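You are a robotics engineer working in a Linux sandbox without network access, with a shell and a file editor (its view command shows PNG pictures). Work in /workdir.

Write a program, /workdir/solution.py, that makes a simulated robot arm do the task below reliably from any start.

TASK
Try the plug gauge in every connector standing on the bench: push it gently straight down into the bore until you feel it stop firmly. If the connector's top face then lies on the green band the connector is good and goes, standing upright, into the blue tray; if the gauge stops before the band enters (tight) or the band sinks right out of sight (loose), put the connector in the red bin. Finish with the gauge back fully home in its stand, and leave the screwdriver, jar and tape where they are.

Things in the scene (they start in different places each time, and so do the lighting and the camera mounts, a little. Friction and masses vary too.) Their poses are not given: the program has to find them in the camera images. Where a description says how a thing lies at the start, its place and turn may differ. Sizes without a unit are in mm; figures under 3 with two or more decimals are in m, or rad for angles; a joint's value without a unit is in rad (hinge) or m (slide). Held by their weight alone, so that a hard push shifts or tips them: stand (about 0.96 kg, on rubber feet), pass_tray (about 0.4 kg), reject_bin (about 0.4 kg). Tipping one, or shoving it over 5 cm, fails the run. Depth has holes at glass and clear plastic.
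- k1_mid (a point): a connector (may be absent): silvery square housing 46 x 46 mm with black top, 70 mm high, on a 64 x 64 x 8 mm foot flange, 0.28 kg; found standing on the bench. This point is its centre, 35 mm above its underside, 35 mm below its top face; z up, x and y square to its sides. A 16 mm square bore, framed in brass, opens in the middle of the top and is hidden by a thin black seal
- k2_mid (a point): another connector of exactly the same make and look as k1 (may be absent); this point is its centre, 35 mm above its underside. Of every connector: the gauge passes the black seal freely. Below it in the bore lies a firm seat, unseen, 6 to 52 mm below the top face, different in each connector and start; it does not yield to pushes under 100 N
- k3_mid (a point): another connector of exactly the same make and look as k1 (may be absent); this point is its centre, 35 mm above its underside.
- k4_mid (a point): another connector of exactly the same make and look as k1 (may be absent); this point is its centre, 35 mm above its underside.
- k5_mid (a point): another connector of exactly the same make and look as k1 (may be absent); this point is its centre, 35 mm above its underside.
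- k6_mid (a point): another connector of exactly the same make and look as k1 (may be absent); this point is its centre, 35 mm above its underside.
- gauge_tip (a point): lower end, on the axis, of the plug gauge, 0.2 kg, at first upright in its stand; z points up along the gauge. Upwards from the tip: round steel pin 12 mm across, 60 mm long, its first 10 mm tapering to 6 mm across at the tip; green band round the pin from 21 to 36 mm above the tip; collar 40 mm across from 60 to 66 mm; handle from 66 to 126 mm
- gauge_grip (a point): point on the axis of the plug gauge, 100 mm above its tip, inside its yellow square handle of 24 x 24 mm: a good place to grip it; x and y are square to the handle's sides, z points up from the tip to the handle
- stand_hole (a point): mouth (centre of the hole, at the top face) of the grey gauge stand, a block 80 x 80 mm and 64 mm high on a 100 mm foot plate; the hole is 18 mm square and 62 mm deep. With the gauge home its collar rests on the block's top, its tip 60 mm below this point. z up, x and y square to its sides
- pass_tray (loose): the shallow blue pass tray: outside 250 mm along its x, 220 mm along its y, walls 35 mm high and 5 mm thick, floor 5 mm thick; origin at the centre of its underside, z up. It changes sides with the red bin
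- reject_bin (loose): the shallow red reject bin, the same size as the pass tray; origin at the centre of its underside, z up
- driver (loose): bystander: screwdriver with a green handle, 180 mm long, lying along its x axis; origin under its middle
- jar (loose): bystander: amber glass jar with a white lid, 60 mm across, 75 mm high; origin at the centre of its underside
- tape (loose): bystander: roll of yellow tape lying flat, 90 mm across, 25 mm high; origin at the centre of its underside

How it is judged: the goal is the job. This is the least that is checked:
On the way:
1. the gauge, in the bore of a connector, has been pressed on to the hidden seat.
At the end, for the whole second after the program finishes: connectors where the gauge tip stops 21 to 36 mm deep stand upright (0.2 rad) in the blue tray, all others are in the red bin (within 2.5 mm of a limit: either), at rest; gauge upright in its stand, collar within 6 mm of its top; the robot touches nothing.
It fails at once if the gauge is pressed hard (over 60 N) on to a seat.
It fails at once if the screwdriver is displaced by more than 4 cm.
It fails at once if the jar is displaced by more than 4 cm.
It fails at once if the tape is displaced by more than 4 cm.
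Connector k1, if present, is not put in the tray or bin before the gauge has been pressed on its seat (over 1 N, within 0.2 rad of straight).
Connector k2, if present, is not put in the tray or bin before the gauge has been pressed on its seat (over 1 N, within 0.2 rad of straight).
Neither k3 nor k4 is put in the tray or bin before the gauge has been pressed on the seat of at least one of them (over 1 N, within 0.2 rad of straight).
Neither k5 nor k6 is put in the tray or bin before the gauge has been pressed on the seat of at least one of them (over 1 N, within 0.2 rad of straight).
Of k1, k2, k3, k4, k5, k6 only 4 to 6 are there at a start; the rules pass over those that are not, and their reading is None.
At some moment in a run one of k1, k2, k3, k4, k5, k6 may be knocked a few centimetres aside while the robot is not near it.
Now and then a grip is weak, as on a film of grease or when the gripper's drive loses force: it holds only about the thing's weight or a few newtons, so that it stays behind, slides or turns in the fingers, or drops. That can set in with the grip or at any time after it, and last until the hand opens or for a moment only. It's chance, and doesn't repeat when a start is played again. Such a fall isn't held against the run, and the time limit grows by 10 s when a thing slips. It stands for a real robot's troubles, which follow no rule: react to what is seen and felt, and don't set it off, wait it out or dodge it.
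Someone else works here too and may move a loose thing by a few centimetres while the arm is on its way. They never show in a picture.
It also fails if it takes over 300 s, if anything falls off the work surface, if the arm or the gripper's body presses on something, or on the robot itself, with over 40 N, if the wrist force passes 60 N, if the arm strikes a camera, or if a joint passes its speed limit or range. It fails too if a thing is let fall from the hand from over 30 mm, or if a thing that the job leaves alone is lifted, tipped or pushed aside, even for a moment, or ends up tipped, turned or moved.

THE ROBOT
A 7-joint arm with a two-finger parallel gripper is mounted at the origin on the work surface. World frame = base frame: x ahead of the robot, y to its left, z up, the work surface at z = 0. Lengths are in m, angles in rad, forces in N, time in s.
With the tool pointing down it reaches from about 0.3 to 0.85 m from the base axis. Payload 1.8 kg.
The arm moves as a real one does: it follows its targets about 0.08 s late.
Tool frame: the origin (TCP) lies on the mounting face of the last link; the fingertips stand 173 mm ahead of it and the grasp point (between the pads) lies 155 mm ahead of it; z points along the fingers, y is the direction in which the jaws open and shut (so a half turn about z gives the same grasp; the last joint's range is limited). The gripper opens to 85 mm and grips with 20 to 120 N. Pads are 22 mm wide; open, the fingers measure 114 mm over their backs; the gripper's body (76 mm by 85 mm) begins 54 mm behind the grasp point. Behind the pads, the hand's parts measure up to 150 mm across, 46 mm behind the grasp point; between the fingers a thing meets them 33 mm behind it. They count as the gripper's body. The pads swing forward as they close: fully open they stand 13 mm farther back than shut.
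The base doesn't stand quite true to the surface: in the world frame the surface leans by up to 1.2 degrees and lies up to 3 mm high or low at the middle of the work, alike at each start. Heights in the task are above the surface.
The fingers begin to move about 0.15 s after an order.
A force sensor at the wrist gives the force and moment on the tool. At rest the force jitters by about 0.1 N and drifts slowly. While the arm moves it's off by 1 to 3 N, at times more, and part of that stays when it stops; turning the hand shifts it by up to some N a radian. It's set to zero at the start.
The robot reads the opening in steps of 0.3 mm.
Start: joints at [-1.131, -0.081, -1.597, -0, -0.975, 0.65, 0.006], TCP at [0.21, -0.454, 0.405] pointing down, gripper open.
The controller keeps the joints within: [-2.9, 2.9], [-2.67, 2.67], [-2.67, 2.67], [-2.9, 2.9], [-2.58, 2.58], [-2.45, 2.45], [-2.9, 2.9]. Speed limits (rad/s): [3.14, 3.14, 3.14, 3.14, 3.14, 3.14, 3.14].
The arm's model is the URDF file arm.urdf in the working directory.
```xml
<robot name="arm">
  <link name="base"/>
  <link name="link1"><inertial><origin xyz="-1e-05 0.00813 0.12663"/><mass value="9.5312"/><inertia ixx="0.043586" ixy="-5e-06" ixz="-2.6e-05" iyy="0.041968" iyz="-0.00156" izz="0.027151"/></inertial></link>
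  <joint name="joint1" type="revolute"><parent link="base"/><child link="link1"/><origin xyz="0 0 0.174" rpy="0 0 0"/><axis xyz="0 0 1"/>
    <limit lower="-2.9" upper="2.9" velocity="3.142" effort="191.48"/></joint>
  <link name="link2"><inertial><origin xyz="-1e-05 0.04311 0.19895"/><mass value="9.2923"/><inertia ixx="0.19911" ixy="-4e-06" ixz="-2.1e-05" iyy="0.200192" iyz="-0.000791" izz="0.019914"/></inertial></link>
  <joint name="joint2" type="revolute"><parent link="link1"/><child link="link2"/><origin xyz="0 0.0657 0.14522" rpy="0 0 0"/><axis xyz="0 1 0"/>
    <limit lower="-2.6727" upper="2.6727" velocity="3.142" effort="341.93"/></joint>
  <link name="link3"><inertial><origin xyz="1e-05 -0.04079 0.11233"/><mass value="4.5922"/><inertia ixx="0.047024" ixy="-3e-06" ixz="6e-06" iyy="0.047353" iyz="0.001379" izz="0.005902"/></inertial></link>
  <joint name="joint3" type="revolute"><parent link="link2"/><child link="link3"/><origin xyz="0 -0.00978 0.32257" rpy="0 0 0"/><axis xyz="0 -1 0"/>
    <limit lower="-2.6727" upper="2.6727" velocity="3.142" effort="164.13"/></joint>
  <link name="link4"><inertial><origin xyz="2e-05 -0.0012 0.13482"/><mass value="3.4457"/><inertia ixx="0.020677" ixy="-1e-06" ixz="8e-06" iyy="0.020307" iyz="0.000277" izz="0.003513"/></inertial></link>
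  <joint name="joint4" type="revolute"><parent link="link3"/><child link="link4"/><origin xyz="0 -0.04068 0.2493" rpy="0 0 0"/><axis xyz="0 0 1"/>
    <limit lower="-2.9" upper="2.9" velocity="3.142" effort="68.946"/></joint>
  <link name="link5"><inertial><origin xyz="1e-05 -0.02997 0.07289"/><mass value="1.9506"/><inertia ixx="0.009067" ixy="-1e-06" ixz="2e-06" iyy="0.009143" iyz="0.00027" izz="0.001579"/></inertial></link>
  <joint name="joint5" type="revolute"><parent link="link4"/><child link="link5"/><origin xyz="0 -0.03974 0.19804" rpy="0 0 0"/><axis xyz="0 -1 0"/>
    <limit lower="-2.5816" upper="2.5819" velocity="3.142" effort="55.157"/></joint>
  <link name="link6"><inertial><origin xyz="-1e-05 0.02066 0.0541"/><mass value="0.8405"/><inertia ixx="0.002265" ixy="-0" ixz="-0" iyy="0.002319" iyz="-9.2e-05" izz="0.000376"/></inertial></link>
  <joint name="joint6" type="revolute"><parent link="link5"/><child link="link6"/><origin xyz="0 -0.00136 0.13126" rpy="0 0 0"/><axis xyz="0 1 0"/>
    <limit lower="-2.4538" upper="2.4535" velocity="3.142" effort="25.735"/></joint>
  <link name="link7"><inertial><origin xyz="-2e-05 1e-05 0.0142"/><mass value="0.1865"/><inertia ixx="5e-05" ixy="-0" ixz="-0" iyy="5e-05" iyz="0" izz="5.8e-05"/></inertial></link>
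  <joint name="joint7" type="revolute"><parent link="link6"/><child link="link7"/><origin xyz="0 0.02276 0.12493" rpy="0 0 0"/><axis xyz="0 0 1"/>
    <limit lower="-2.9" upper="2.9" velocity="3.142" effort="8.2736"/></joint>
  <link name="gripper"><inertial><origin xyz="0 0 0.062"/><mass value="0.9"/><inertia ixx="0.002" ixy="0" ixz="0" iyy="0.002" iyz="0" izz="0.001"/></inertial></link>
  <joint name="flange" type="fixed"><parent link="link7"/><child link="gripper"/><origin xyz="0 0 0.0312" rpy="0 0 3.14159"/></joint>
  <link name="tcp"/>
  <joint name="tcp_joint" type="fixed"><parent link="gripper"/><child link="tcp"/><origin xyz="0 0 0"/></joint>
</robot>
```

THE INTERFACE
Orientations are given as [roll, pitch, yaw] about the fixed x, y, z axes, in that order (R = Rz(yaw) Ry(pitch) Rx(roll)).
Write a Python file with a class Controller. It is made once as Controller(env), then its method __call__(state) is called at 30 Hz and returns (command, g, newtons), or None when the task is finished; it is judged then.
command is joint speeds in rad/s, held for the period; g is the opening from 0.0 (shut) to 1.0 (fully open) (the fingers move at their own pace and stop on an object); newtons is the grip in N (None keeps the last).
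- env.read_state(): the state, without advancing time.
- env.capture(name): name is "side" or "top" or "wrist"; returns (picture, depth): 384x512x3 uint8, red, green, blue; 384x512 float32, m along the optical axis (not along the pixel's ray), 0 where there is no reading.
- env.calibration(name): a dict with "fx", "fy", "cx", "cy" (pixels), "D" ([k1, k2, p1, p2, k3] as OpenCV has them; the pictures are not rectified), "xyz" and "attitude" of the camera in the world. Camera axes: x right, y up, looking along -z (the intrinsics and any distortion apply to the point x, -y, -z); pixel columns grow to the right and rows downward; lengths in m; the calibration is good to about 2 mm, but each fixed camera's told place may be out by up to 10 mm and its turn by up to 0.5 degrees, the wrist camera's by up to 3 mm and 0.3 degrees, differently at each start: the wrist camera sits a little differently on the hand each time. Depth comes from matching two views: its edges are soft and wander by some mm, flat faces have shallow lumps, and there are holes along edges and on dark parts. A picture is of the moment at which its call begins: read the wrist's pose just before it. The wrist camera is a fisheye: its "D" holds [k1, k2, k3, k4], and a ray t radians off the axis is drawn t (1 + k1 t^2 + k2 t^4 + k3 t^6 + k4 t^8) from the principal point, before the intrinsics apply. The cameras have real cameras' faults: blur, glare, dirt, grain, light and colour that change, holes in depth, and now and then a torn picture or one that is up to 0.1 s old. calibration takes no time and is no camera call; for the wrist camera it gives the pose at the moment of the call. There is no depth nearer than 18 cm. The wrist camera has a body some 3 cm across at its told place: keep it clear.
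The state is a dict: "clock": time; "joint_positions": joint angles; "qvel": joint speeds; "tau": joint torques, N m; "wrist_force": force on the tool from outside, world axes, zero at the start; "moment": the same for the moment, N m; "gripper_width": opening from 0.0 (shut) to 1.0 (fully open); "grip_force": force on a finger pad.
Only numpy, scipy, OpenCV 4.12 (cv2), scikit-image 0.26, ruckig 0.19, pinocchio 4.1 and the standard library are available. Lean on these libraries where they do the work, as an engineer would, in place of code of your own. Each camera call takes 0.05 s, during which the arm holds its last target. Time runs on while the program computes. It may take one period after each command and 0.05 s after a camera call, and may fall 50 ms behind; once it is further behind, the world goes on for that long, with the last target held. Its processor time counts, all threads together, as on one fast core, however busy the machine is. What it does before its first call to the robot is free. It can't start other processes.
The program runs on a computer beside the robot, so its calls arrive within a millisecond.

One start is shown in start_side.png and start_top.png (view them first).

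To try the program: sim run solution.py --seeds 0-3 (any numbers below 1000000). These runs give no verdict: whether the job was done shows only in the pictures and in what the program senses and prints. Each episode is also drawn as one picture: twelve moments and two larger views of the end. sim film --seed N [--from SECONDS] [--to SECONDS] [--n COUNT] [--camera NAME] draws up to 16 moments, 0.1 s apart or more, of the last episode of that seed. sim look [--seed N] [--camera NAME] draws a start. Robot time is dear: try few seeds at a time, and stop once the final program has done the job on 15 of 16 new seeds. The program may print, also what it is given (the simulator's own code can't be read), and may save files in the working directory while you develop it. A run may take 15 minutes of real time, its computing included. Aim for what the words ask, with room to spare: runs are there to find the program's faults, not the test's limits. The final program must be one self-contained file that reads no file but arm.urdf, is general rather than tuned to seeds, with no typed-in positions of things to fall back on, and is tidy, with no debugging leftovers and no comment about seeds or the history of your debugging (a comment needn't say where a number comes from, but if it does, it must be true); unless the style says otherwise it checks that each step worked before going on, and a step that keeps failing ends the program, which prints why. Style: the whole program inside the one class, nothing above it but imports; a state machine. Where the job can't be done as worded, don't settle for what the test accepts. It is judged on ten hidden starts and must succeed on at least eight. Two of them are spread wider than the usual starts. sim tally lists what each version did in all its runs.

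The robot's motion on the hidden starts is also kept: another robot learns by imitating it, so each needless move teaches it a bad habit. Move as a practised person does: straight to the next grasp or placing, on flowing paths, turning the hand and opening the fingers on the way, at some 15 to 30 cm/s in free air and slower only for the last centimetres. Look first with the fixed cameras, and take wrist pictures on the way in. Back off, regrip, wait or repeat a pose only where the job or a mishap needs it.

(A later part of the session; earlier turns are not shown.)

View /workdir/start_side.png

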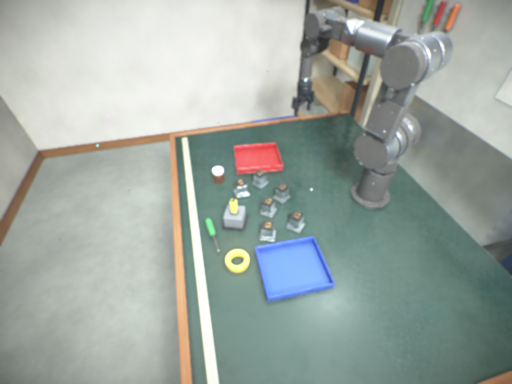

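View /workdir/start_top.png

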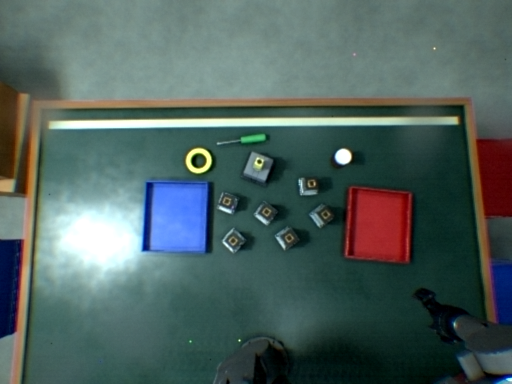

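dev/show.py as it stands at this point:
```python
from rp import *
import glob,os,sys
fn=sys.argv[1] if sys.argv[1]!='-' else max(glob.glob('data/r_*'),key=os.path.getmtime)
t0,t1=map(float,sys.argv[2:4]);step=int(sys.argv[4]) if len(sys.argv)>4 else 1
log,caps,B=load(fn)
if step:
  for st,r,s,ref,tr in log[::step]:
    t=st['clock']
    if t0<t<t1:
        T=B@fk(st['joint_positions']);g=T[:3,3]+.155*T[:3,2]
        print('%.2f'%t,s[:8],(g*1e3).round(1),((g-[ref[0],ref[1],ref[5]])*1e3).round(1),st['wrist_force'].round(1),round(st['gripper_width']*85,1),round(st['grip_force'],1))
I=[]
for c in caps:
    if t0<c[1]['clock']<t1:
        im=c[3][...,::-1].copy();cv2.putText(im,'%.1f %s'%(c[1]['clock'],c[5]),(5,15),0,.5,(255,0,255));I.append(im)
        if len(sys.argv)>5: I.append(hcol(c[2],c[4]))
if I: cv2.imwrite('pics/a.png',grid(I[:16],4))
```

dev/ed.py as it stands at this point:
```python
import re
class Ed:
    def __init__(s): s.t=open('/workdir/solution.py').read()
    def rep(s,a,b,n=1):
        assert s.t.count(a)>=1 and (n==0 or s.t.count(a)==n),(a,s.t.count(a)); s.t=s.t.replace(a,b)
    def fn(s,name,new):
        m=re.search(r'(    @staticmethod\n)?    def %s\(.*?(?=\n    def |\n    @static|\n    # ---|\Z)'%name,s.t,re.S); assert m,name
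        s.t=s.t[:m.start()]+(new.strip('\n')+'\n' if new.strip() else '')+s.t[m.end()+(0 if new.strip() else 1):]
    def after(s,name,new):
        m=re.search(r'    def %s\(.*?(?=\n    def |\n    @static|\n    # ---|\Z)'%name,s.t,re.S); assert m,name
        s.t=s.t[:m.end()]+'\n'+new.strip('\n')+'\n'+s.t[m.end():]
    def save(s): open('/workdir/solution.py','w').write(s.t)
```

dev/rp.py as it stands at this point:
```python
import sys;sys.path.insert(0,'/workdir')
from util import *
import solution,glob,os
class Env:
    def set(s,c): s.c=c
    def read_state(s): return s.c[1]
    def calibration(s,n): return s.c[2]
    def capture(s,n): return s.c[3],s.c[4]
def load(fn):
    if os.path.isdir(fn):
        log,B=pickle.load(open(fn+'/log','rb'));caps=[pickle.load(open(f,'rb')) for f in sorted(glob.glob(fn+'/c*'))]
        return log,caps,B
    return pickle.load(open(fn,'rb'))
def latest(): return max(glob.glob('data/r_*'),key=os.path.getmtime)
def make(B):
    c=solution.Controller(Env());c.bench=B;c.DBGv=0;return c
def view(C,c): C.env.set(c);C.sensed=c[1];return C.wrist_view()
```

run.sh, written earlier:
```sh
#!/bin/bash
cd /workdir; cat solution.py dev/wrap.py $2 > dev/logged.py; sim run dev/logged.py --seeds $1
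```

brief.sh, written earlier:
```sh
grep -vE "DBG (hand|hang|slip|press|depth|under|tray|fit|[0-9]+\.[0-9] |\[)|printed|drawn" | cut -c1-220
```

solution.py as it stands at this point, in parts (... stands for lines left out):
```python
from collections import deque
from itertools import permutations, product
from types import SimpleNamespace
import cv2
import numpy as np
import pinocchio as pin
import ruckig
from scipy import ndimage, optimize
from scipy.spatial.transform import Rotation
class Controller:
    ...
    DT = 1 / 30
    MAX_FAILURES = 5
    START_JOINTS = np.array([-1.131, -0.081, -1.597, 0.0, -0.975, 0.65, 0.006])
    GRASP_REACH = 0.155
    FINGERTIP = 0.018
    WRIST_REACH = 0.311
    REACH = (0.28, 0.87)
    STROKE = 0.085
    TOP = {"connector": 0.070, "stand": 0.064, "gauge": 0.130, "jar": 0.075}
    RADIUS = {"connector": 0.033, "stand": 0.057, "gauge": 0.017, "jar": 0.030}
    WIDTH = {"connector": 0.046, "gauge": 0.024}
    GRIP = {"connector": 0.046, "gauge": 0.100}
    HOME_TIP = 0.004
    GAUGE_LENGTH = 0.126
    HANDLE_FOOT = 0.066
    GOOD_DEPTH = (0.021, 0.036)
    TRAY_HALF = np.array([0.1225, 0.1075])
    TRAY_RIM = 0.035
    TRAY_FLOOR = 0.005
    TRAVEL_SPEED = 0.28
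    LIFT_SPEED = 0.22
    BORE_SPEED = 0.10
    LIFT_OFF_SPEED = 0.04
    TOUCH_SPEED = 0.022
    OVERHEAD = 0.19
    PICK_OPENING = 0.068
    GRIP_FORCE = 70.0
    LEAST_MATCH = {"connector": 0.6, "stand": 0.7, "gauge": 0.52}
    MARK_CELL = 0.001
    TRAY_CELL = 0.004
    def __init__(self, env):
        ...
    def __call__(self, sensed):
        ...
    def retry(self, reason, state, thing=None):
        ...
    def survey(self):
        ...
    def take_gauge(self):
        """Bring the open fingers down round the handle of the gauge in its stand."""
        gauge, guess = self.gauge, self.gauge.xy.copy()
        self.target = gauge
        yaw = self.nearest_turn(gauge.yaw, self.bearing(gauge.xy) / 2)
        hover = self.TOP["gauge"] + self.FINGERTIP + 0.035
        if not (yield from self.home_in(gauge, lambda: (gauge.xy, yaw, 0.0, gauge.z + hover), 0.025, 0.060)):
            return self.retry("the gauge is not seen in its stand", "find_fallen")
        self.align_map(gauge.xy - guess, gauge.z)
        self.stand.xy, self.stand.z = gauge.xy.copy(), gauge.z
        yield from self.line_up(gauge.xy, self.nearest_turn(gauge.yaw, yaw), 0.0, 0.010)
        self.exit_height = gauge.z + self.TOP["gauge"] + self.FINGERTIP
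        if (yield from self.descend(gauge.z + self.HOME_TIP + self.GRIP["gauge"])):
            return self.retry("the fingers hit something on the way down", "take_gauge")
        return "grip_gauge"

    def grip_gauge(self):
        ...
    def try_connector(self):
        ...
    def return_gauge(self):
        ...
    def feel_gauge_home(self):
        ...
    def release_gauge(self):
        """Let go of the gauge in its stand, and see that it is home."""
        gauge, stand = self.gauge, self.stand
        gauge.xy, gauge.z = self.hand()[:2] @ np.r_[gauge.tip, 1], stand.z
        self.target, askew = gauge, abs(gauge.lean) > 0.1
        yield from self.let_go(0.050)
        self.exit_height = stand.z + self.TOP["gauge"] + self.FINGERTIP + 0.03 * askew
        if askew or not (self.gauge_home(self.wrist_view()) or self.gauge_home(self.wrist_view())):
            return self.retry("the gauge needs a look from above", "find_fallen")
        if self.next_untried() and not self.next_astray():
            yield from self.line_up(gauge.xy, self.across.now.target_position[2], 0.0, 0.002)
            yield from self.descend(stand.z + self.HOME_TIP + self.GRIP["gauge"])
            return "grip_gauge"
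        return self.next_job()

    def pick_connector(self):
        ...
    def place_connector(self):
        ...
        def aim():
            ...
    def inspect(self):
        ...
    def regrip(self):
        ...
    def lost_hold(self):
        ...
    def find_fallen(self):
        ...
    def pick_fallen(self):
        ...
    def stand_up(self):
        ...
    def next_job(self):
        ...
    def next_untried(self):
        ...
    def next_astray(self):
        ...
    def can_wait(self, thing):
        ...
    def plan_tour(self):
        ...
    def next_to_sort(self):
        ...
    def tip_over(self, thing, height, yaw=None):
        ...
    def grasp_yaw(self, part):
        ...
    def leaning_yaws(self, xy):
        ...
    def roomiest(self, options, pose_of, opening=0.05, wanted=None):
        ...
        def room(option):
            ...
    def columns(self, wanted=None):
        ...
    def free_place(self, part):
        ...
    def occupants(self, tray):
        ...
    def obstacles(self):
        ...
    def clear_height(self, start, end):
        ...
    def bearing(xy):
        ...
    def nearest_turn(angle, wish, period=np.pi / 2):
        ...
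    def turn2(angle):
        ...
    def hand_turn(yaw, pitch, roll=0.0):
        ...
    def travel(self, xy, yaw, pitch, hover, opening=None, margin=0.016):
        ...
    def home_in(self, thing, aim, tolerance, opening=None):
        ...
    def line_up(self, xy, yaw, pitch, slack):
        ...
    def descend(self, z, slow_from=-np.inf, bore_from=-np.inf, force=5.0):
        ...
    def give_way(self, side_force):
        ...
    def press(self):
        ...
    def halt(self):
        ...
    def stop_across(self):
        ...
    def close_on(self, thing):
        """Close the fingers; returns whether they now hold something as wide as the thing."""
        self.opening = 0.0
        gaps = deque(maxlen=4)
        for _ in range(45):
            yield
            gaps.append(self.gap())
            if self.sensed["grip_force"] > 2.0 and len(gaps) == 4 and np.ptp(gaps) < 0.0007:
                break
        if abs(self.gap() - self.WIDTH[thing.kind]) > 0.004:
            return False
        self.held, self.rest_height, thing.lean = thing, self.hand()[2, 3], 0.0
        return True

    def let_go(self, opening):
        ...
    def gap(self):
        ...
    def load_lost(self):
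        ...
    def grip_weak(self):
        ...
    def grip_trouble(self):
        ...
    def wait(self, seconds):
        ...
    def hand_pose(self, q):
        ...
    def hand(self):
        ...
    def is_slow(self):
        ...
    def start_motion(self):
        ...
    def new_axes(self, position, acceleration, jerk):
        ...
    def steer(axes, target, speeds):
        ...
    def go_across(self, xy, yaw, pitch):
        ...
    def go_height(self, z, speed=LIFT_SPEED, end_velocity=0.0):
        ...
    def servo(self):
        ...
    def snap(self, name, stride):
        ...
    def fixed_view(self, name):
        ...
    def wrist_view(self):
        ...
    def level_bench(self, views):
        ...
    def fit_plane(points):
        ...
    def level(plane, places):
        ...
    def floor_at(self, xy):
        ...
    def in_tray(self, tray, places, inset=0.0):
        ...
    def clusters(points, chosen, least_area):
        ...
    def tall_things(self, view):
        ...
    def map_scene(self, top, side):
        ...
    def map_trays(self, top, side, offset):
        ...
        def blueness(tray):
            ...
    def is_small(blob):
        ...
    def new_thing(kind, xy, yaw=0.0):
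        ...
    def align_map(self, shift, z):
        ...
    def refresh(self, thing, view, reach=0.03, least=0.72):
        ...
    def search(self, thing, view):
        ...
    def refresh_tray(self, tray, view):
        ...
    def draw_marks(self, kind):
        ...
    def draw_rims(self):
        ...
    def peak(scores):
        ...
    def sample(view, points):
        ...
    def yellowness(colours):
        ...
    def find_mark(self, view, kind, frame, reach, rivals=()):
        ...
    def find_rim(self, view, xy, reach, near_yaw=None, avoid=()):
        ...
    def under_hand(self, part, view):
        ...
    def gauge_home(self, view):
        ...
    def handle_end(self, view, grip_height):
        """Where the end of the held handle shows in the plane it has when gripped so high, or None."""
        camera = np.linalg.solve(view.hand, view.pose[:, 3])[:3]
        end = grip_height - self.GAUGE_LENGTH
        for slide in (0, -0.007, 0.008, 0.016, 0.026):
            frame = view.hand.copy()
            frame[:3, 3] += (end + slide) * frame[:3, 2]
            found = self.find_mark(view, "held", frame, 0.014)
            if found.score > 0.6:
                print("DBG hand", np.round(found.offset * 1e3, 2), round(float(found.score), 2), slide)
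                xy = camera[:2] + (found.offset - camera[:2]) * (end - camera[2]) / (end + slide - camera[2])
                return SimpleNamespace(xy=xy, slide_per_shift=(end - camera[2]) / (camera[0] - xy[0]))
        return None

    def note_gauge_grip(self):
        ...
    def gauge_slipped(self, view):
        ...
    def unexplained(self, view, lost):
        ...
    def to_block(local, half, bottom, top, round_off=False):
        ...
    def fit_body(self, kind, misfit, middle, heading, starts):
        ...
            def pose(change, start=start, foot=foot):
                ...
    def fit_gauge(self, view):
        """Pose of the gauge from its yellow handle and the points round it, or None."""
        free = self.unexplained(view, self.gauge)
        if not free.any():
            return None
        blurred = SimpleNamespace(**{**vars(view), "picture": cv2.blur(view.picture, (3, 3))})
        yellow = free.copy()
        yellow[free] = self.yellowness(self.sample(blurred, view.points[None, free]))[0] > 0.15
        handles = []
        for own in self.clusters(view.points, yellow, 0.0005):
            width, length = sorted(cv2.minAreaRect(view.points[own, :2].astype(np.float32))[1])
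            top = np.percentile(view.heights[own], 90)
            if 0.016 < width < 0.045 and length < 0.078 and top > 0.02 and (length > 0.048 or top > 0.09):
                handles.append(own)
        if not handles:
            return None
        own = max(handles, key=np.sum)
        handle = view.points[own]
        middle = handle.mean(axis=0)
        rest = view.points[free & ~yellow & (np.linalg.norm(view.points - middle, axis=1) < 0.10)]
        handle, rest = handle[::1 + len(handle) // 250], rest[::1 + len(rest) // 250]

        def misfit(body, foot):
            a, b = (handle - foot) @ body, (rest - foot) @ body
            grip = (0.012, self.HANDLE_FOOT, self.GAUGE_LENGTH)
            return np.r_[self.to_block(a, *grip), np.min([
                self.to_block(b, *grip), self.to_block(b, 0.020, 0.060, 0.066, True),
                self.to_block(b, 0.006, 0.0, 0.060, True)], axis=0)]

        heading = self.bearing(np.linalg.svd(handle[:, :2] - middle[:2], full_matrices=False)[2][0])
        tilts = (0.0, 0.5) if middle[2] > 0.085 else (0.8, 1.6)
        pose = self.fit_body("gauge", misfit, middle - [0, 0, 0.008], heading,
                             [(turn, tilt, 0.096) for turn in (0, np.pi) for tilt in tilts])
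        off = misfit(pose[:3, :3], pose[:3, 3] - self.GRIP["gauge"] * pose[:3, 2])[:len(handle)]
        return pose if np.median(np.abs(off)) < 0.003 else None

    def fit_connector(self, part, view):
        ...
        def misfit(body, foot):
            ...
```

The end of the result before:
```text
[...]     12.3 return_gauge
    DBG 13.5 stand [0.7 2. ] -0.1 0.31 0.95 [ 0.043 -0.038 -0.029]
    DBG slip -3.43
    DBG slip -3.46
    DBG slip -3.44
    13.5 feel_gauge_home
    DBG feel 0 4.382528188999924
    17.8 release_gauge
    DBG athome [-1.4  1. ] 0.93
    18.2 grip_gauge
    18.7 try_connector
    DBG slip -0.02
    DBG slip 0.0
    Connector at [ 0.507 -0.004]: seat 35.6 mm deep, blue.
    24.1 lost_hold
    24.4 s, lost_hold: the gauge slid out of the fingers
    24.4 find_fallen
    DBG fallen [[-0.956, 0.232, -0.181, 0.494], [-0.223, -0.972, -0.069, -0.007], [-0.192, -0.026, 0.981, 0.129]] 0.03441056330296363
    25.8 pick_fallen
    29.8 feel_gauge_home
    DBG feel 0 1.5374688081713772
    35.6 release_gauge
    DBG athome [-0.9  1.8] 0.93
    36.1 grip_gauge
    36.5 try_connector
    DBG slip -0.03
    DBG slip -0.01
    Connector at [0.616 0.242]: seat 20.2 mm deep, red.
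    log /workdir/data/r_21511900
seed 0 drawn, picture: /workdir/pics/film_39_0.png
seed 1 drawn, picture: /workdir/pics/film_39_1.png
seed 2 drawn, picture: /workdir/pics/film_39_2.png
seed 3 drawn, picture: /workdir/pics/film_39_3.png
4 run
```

```bash
cd /workdir; python dev/show.py data/r_21535132 26 28.62 0 d; cp pics/a.png pics/t.png; python dev/show.py data/r_21535132 39 52 12 d; python -c "
import cv2,numpy as np
cv2.imwrite('pics/a.png',np.vstack([cv2.imread('pics/t.png')[:384],cv2.imread('pics/a.png')]))"; sim film --seed 1 --from 28 --to 46 --n 12 --camera wrist
```

View /workdir/pics/a.png

View /workdir/pics/part_4_1.png

```text
39.40 feel_gau [706.5  63.4 222.4] [ 0.2 -0.2 -1.7] [ 1.   4.7 -1.9] 17.6 69.1
39.80 feel_gau [703.9  62.  218. ] [-2.3 -1.6  1.8] [ 0.6  4.4 -1.3] 17.6 69.0
40.20 feel_gau [704.9  62.5 212.8] [-1.4 -1.1  3.1] [ 0.6  4.4 -2.1] 17.6 68.9
40.60 feel_gau [706.6  63.8 205.2] [0.3 0.3 4.3] [1.1 4.1 0.6] 17.6 69.4
41.00 feel_gau [706.1  63.8 194.3] [-0.2  0.2  2.4] [ 1.6  4.1 -0.5] 17.6 68.6
41.40 feel_gau [706.1  63.9 185.5] [-0.2  0.3  2.4] [ 1.   4.  -0.4] 17.6 68.5
41.80 feel_gau [706.1  63.9 176.6] [-0.2  0.4  2.5] [ 1.5  3.8 -0.2] 17.6 68.5
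42.20 feel_gau [706.1  64.  167.8] [-0.1  0.4  2.5] [ 1.6  3.9 -0.2] 17.6 68.5
42.60 feel_gau [706.1  64.1 158.9] [-0.2  0.5  2.5] [ 1.7  4.1 -0. ] 17.6 68.5
43.00 release_ [705.9  64.  150.4] [-0.4  0.4  1.2] [0.4 3.7 4.6] 17.6 69.3
43.40 find_fal [705.4  64.  148.6] [-0.9  0.4 -5.9] [0.8 3.9 0.8] 49.9 0.0
43.80 find_fal [706.5  63.6 199. ] [  6.5   2.8 -13.1] [1.6 3.8 1.8] 55.8 0.0
44.20 find_fal [670.6  46.6 225.8] [9.6 2.9 5.8] [1.5 3.9 1.1] 84.9 0.0
44.60 find_fal [658.8  42.9 220.5] [0.  0.2 0.5] [1.5 4.2 0. ] 84.9 0.0
45.14 pick_fal [660.4  43.  216.6] [ 0.6 -3.9 10.5] [2.1 4.3 2. ] 70.5 0.0
45.54 pick_fal [659.3  50.7 188.7] [-2.3 -3.8 -1.3] [1.  3.5 0.8] 40.2 0.0
45.94 pick_fal [660.9  57.1 190.5] [-2.3 -4.9  0.5] [-0.2  3.5  1.9] 40.2 0.0
46.34 pick_fal [663.   64.4 189.8] [-1.6 -3.3  5. ] [-0.8  4.   1.3] 40.2 0.0
46.74 pick_fal [662.8  66.2 155.7] [-1.9 -1.5  1.7] [-0.9  3.1  1. ] 40.2 0.0
47.14 pick_fal [664.5  67.7 147.8] [-0.1 -0.   2.6] [-1.1  4.   1.4] 40.2 0.0
47.54 pick_fal [664.5  67.7 138.6] [-0.2 -0.   2.3] [-0.8  3.7  2.2] 40.2 0.0
47.94 pick_fal [664.5  67.7 129.7] [-0.2 -0.   2.3] [-0.6  3.7  2. ] 40.2 0.0
48.34 pick_fal [664.5  67.7 120.8] [-0.2 -0.   2.3] [-1.   3.4  2.1] 40.2 0.0
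48.74 pick_fal [664.5  67.6 111.9] [-0.1 -0.   2.3] [-0.9  3.6  1.5] 40.2 0.0
49.14 pick_fal [664.1  67.3 108. ] [-0.6 -0.4 -0.5] [-2.1  2.8  2.2] 29.4 0.3
49.54 pick_fal [664.3  67.6 108.1] [-0.4 -0.1 -0.5] [-1.1  3.2  1.5] 24.8 0.0
49.94 find_fal [660.3  68.2 117.1] [ -4.4   0.5 -27.6] [-1.8  3.4  0.4] 40.2 0.0
50.34 find_fal [660.8  70.7 201.2] [  1.6   4.6 -14.9] [-1.1  4.2  2. ] 65.3 0.0
50.74 find_fal [642.5  64.3 219.7] [ 5.5  4.7 -0.3] [0.3 2.9 1.2] 84.9 0.0
51.14 find_fal [621.2  57.1 218.4] [ 4.8  3.5 -1.6] [0.8 3.4 0.2] 84.9 0.0
51.54 find_fal [612.9  53.9 219.3] [-0.   1.3 -0.7] [1.7 3.2 0.3] 84.9 0.0
picture: /workdir/pics/part_4_1.png
```

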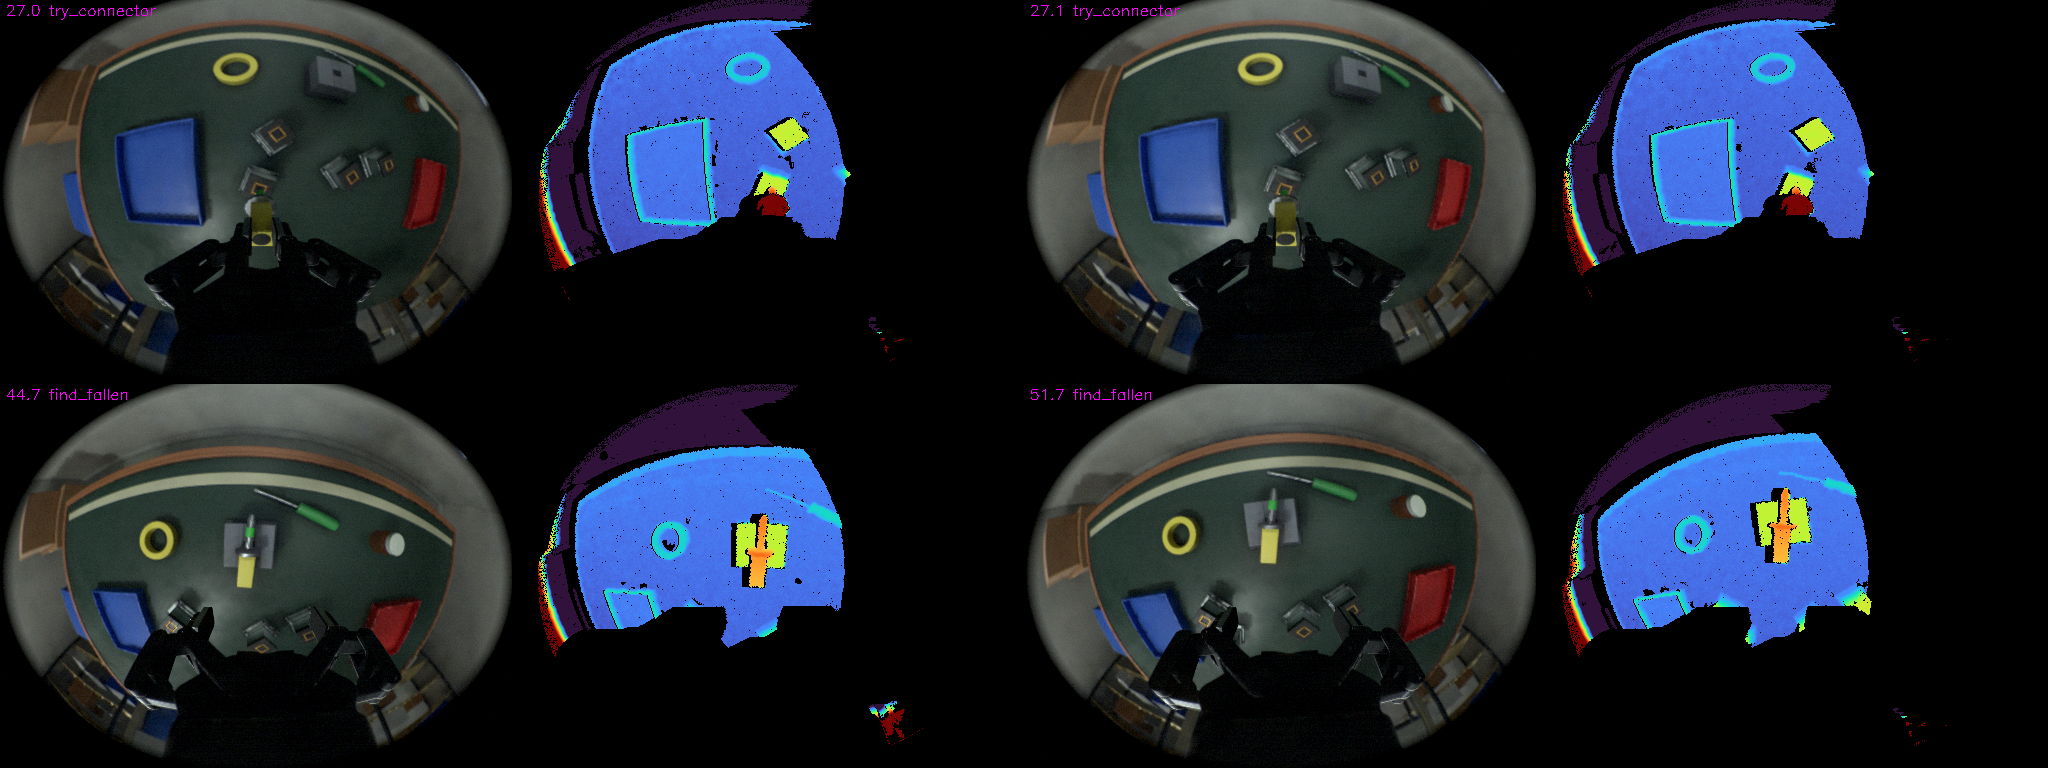

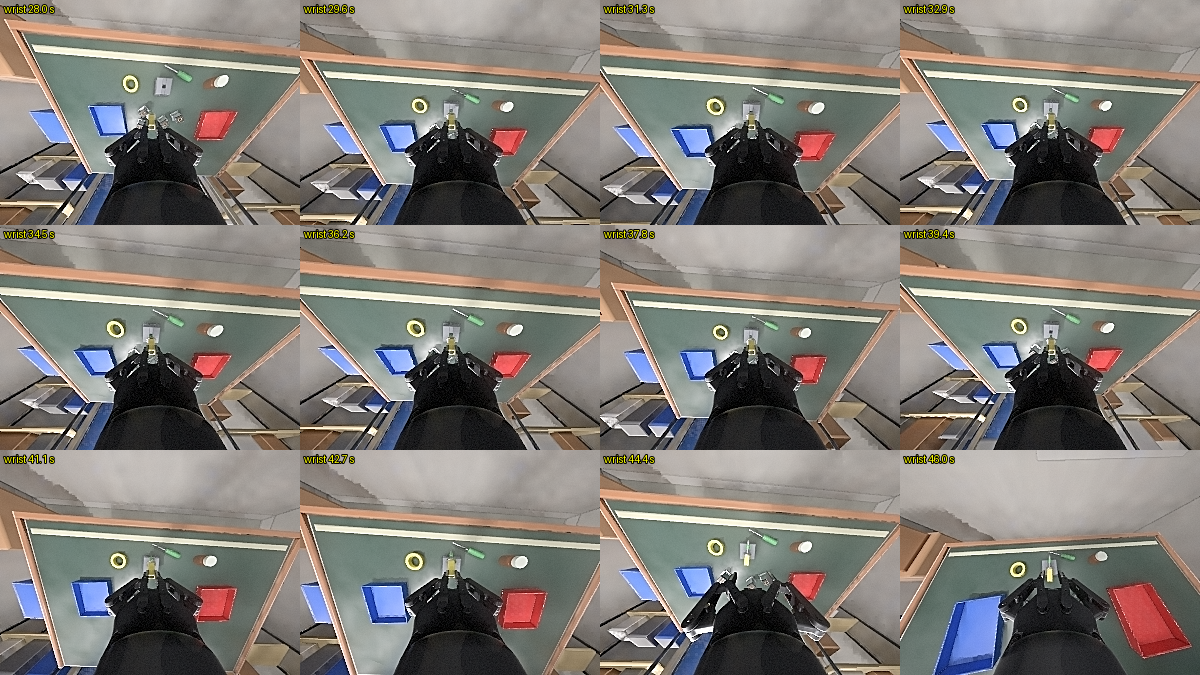

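```bash
cd /workdir; python dev/show.py data/r_21535132 48.9 49.7 1;python dev/show.py data/r_21535132 55.8 56.6 1; cat > dev/e11.py <<'E'
from ed import *
e=Ed()
e.rep('(0, -0.007, 0.008, 0.016, 0.026)','(0, -0.007, 0.008, 0.016, 0.025, 0.034, 0.043)')
e.rep('''        gaps = deque(maxlen=4)
        for _ in range(45):''','''        gaps = deque(maxlen=4)
        yield from self.wait(0.1)
        for _ in range(45):''')
e.save()
E
python dev/e11.py
```

```text
48.91 pick_fal [664.2  67.6 108.4] [-0.4 -0.1 -0.2] [-0.7  3.7  1.7] 40.2 0.0
48.94 pick_fal [664.1  67.5 108. ] [-0.6 -0.2 -0.6] [-1.3  3.4  1.7] 40.2 0.0
48.98 pick_fal [664.   67.4 107.9] [-0.6 -0.2 -0.7] [-1.1  3.6  2. ] 40.2 0.0
49.01 pick_fal [664.2  67.5 108.1] [-0.5 -0.2 -0.5] [-0.8  3.3  2. ] 40.2 0.0
49.04 pick_fal [664.4  67.6 108.3] [-0.3 -0.1 -0.3] [-0.8  3.1  2.2] 40.2 0.0
49.08 pick_fal [664.5  67.7 108.4] [-0.2 -0.  -0.1] [-0.8  3.8  2.2] 38.5 0.0
49.11 pick_fal [664.4  67.7 108.3] [-0.3  0.  -0.3] [-1.   3.6  2. ] 34.3 0.0
49.14 pick_fal [664.1  67.3 108. ] [-0.6 -0.4 -0.5] [-2.1  2.8  2.2] 29.4 0.3
49.17 pick_fal [664.1  67.1 108. ] [-0.6 -0.5 -0.6] [-1.4  2.8  2.5] 24.2 0.5
49.21 pick_fal [664.4  67.5 108.4] [-0.2 -0.2 -0.2] [-2.   2.7  4.1] 20.2 62.9
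49.24 pick_fal [664.5  67.6 108.6] [-0.1 -0.1  0. ] [-0.9  3.4  1.8] 18.9 68.1
49.27 pick_fal [664.5  67.6 108.4] [-0.1 -0.  -0.1] [-2.5  3.3  5.1] 18.9 68.1
49.31 pick_fal [664.5  67.6 108.5] [-0.1 -0.1 -0.1] [-1.6  3.4  3.1] 18.9 68.1
49.34 pick_fal [664.5  67.6 108.5] [-0.1 -0.  -0. ] [-1.7  3.1  3. ] 18.6 68.1
49.38 pick_fal [664.5  67.6 108.5] [-0.1 -0.1 -0.1] [-1.8  3.3  3.6] 18.6 68.1
49.41 pick_fal [664.6  67.6 108.5] [-0.1 -0.  -0. ] [-1.9  3.2  3.2] 18.6 68.1
49.44 pick_fal [664.5  67.6 108.5] [-0.1 -0.1 -0.1] [-1.7  3.2  3.1] 18.6 68.1
49.48 pick_fal [664.6  67.6 108.5] [-0.1 -0.1 -0.1] [-1.7  3.3  3.5] 18.6 68.2
49.51 pick_fal [664.5  67.6 108.4] [-0.2 -0.1 -0.2] [-0.8  3.3  1.6] 20.2 32.8
49.54 pick_fal [664.3  67.6 108.1] [-0.4 -0.1 -0.5] [-1.1  3.2  1.5] 24.8 0.0
49.58 find_fal [664.1  67.6 107.9] [-0.5 -0.1 -0.7] [-1.   3.9  1.6] 29.4 0.0
49.61 find_fal [664.3  67.7 108.1] [-0.4 -0.  -0.7] [-1.5  3.5  1.5] 34.6 0.0
49.64 find_fal [664.5  67.7 108.4] [-0.1  0.  -0.8] [-1.2  3.2  2.1] 38.8 0.0
49.67 find_fal [664.6  67.8 108.5] [-0.   0.1 -1.6] [-1.   3.7  2.2] 39.8 0.0
55.81 pick_fal [662.7  70.1 108.5] [-0.2 -0.1  0.5] [-1.   3.6  1.8] 40.2 0.0
55.84 pick_fal [662.5  70.1 107.9] [-0.4 -0.1 -0.1] [-1.2  3.7  1.5] 40.2 0.0
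55.88 pick_fal [662.4  70.  107.5] [-0.5 -0.2 -0.5] [-1.4  3.5  1.5] 40.2 0.0
55.91 pick_fal [662.3  69.9 107.3] [-0.6 -0.2 -0.7] [-1.4  3.8  1.4] 40.2 0.0
55.94 pick_fal [662.4  70.  107.5] [-0.5 -0.2 -0.5] [-1.3  3.9  1.6] 40.2 0.0
55.98 pick_fal [662.6  70.1 107.8] [-0.3 -0.1 -0.3] [-0.8  3.8  1.7] 40.2 0.0
56.01 pick_fal [662.7  70.1 107.9] [-0.2 -0.  -0.2] [-0.8  3.7  1.8] 38.5 0.0
56.04 pick_fal [662.7  70.2 107.9] [-0.2 -0.  -0.2] [-1.   3.9  2. ] 34.3 0.0
56.08 pick_fal [662.5  70.1 107.6] [-0.4 -0.1 -0.4] [-1.   3.8  1.4] 29.4 0.0
56.11 pick_fal [662.3  69.6 107.5] [-0.6 -0.6 -0.6] [-2.1  2.3  1.9] 24.2 0.8
56.14 pick_fal [662.7  69.8 107.9] [-0.3 -0.4 -0.2] [-2.   2.8  4.2] 20.2 63.8
56.17 pick_fal [662.8  70.  108.1] [-0.1 -0.2  0.1] [-1.3  2.8  2. ] 19.3 68.0
56.21 pick_fal [662.8  70.1 108. ] [-0.1 -0.1 -0.1] [-2.1  3.1  5.1] 18.9 68.0
56.24 pick_fal [662.8  70.1 108. ] [-0.1 -0.1 -0. ] [-1.9  3.2  3.5] 18.9 68.0
56.27 pick_fal [662.8  70.1 108. ] [-0.1 -0.1 -0. ] [-1.6  3.1  3.3] 18.9 68.0
56.31 pick_fal [662.8  70.1 108. ] [-0.1 -0.1 -0. ] [-2.1  3.4  3.9] 18.9 68.0
56.34 pick_fal [662.8  70.1 108.1] [-0.1 -0.1  0. ] [-2.1  3.2  3.8] 18.9 68.0
56.38 pick_fal [662.8  70.1 108. ] [-0.1 -0.1 -0. ] [-2.   3.2  3.7] 18.9 68.0
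56.41 pick_fal [662.8  70.1 108. ] [-0.1 -0.1 -0. ] [-1.9  3.4  3.8] 18.9 68.0
56.44 pick_fal [662.8  70.1 107.9] [-0.1 -0.1 -0.1] [-1.2  3.8  1.7] 20.2 32.5
56.48 pick_fal [662.5  70.1 107.6] [-0.4 -0.1 -0.5] [-1.2  3.2  1.9] 24.8 0.0
56.51 find_fal [662.4  70.1 107.3] [-0.6 -0.1 -0.7] [-1.3  3.7  1.4] 29.7 0.0
56.54 find_fal [662.5  70.  107.5] [-0.5 -0.2 -0.8] [-1.2  3.4  1.4] 34.6 0.0
56.58 find_fal [662.8  70.1 107.9] [-0.1 -0.  -0.8] [-0.8  3.4  1.7] 39.2 0.0
```

```bash
cd /workdir; cat > dev/e12.py <<'E'
from ed import *
e=Ed()
e.rep('''            return np.r_[self.to_block(a, *grip), np.min([
                self.to_block(b, *grip), self.to_block(b, 0.020, 0.060, 0.066, True),
                self.to_block(b, 0.006, 0.0, 0.060, True)], axis=0)]
''','''            whole = np.min([self.to_block(b, *grip), self.to_block(b, 0.020, 0.060, 0.066, True),
                            self.to_block(b, 0.006, 0.0, 0.060, True)], axis=0)
            # The points lie on the near side of the handle.
            too_near = max(0.0, (foot + 0.096 * body[:, 2] - middle) @ towards_camera)
            return np.r_[self.to_block(a, *grip), whole, np.full(40, too_near)]
''')
e.rep('''        middle = handle.mean(axis=0)
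''','''        middle = handle.mean(axis=0)
        towards_camera = (view.pose[:3, 3] - middle) / np.linalg.norm(view.pose[:3, 3] - middle)
''')
e.rep('''        tilts = (0.0, 0.5) if middle[2] > 0.085 else (0.8, 1.6)
''','')
e.rep('middle - [0, 0, 0.008]','middle - 0.010 * towards_camera');e.rep('for tilt in tilts]','for tilt in (0.1, 0.8, 1.6)]')
e.save()
E
python dev/e12.py; cat > dev/a12.py <<'E'
from rp import *
import io,contextlib
for fn in ['21535132','21511048','21512534','21511900','21206501','21206178','21205678','20964182']:
    log,caps,B=load('data/r_'+fn);C=make(np.eye(4));C.env.set(caps[0]);t=C.fixed_view('top');C.env.set(caps[1]);s=C.fixed_view('side');C.level_bench((t,s))
    with contextlib.redirect_stdout(io.StringIO()): C.map_scene(t,s)
    for c in [c for c in caps if c[5]=='find_fallen'][:2]:
        with contextlib.redirect_stdout(io.StringIO()): p=C.fit_gauge(view(C,c))
        print(fn,None if p is None else (p[:3,2],p[:3,3]))
E
python dev/a12.py; rm dev/verbose; dev/run.sh 20-27 > out1.txt; sh dev/brief.sh < out1.txt | grep -v "Connector at\|athome\|white"
```

```text
21535132 (array([-0.9862,  0.0236, -0.164 ]), array([0.6686, 0.0654, 0.0812]))
21535132 (array([-0.9748,  0.1622, -0.1534]), array([0.6654, 0.0713, 0.0803]))
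21511048 (array([-0.014 ,  0.0318,  0.9994]), array([0.5359, 0.2449, 0.1316]))
21512534 (array([-0.1191, -0.3078,  0.944 ]), array([0.5555, 0.0037, 0.1367]))
21511900 (array([-0.1859, -0.0381,  0.9818]), array([ 0.4935, -0.0063,  0.1287]))
21206501 (array([-0.9596, -0.2518, -0.1257]), array([0.5403, 0.096 , 0.0181]))
21206501 (array([-0.0319, -0.0038,  0.9995]), array([0.7079, 0.0606, 0.11  ]))
21206178 (array([ 0.0665,  0.9914, -0.1126]), array([0.7274, 0.19  , 0.0157]))
21206178 (array([0.0392, 0.0084, 0.9992]), array([ 0.6953, -0.0136,  0.1052]))
21205678 (array([-0.8305, -0.543 , -0.1242]), array([ 0.4907, -0.2178,  0.0084]))
21205678 (array([-0.9393, -0.3426, -0.0198]), array([ 0.6181, -0.0441,  0.1129]))
20964182 (array([ 0.9041, -0.4273, -0.0085]), array([0.7756, 0.3582, 0.015 ]))
20964182 (array([-0.9177,  0.3971, -0.007 ]), array([0.7616, 0.3659, 0.0147]))
seed 20: ran (57.7 s, 0.17 s of it while the program computed)
  peaks (forces smoothed over 0.04 s; joint_speed as a share of its limit): {'wrist_N': 15.31, 'joint_speed': 0.37}; upsets: ['k1 was moved 26 mm at 1.6 s']
    DBG home -0.43658326430917604
    DBG place -0.009727556028009399 True 0
    DBG place 2.391769392513371 True 0
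    DBG place -0.31757457398656763 True 0
    DBG place -0.28029441522076787 True 0
    Done: every connector is gauged and sorted, and the gauge is home.
    log /workdir/data/r_21614166
seed 21: ran (58.74 s, 0.17 s of it while the program computed)
  peaks (forces smoothed over 0.04 s; joint_speed as a share of its limit): {'wrist_N': 12.61, 'joint_speed': 0.22}; upsets: ['k1 knocked at 44.6 s']
    DBG home -0.3038871399579923
    DBG place -0.2022713192399439 True 0
    DBG place -0.12404740511437473 True 0
    DBG place -0.46145466476131547 True 0
    DBG place -4.203274209401038 False 0
    Done: every connector is gauged and sorted, and the gauge is home.
    log /workdir/data/r_21615799
seed 22: ran (71.16 s, 0.16 s of it while the program computed)
  peaks (forces smoothed over 0.04 s; joint_speed as a share of its limit): {'wrist_N': 10.29, 'joint_speed': 0.29}
    DBG home 0.5945743995395825
    DBG place 0.02463337731845039 True 0
    DBG place -0.03739060212663847 True 0
    DBG place -0.1433543844374316 True 0
    DBG place 0.24356890082240235 True 0
    DBG place 0.0058516204184538845 True 0
    Done: every connector is gauged and sorted, and the gauge is home.
    log /workdir/data/r_21622427
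seed 23: ran (88.44 s, 0.23 s of it while the program computed)
  peaks (forces smoothed over 0.04 s; joint_speed as a share of its limit): {'wrist_N': 12.12, 'joint_speed': 0.55}; upsets: ['k1 was moved 27 mm at 1.6 s', 'k5 knocked at 36.3 s']
    DBG home 1.1628490173815342
    DBG place 0.011002194258070974 True 0
    DBG place -0.18027980546065497 True 0
    54.8 s, regrip: the grip went weak
    DBG place 0.6217182730140838 True 0
    DBG place -0.31255281780502575 True 0
    DBG place 0.05219364779818214 True 0
    DBG place 1.117933137940237 True 1
    Done: every connector is gauged and sorted, and the gauge is home.
    log /workdir/data/r_21632897
seed 24: ran (75.46 s, 0.12 s of it while the program computed)
  peaks (forces smoothed over 0.04 s; joint_speed as a share of its limit): {'wrist_N': 11.65, 'joint_speed': 0.57}; upsets: ['k2 was moved 35 mm at 1.4 s', 'k3 knocked at 32.8 s']
    5.1 s, regrip: the grip on the gauge went weak
    DBG home 0.9039970994592361
    DBG place -0.009479711565479887 True 0
    44.4 s, regrip: the grip went weak
    DBG place -0.20664735696352549 True 0
    DBG place 0.03982936756971589 True 0
    DBG place 0.2112752052221903 True 0
    DBG place 0.07902426022754483 True 2
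    Done: every connector is gauged and sorted, and the gauge is home.
    log /workdir/data/r_21665239
seed 25: ran (83.27 s, 0.17 s of it while the program computed)
  peaks (forces smoothed over 0.04 s; joint_speed as a share of its limit): {'wrist_N': 11.55, 'joint_speed': 0.57}
    DBG home 0.7581840489534752
    DBG place -0.06801688101402276 True 0
    DBG place 0.250055927066381 True 0
    DBG place -0.018523125653646666 True 0
    DBG place -0.06279643338538698 True 0
    DBG place -1.7867385407633467 True 0
    DBG place -0.08674457893133314 True 0
    Done: every connector is gauged and sorted, and the gauge is home.
    log /workdir/data/r_21668669
seed 26: ran (55.82 s, 0.13 s of it while the program computed)
  peaks (forces smoothed over 0.04 s; joint_speed as a share of its limit): {'wrist_N': 12.24, 'joint_speed': 0.57}
    DBG home -0.9298613407713041
    DBG place 0.023227061779027003 True 0
    DBG place -0.20994194674223143 True 0
    DBG place 0.054345554466289636 True 0
    DBG place -0.11505854662000048 True 0
    Done: every connector is gauged and sorted, and the gauge is home.
    log /workdir/data/r_21658123
seed 27: ran (61.91 s, 0.14 s of it while the program computed)
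  peaks (forces smoothed over 0.04 s; joint_speed as a share of its limit): {'wrist_N': 12.1, 'joint_speed': 0.3}; upsets: ['k1 was moved 32 mm at 1.8 s']
    DBG home -0.19168565952962235
    DBG place -0.1561112408708376 True 0
    DBG place -0.17111560470001175 True 0
    45.7 s, regrip: the grip went weak
    DBG place 0.8838397162879291 True 0
    DBG place -0.3886706974241469 True 0
    Done: every connector is gauged and sorted, and the gauge is home.
    log /workdir/data/r_21672257
8 run
```

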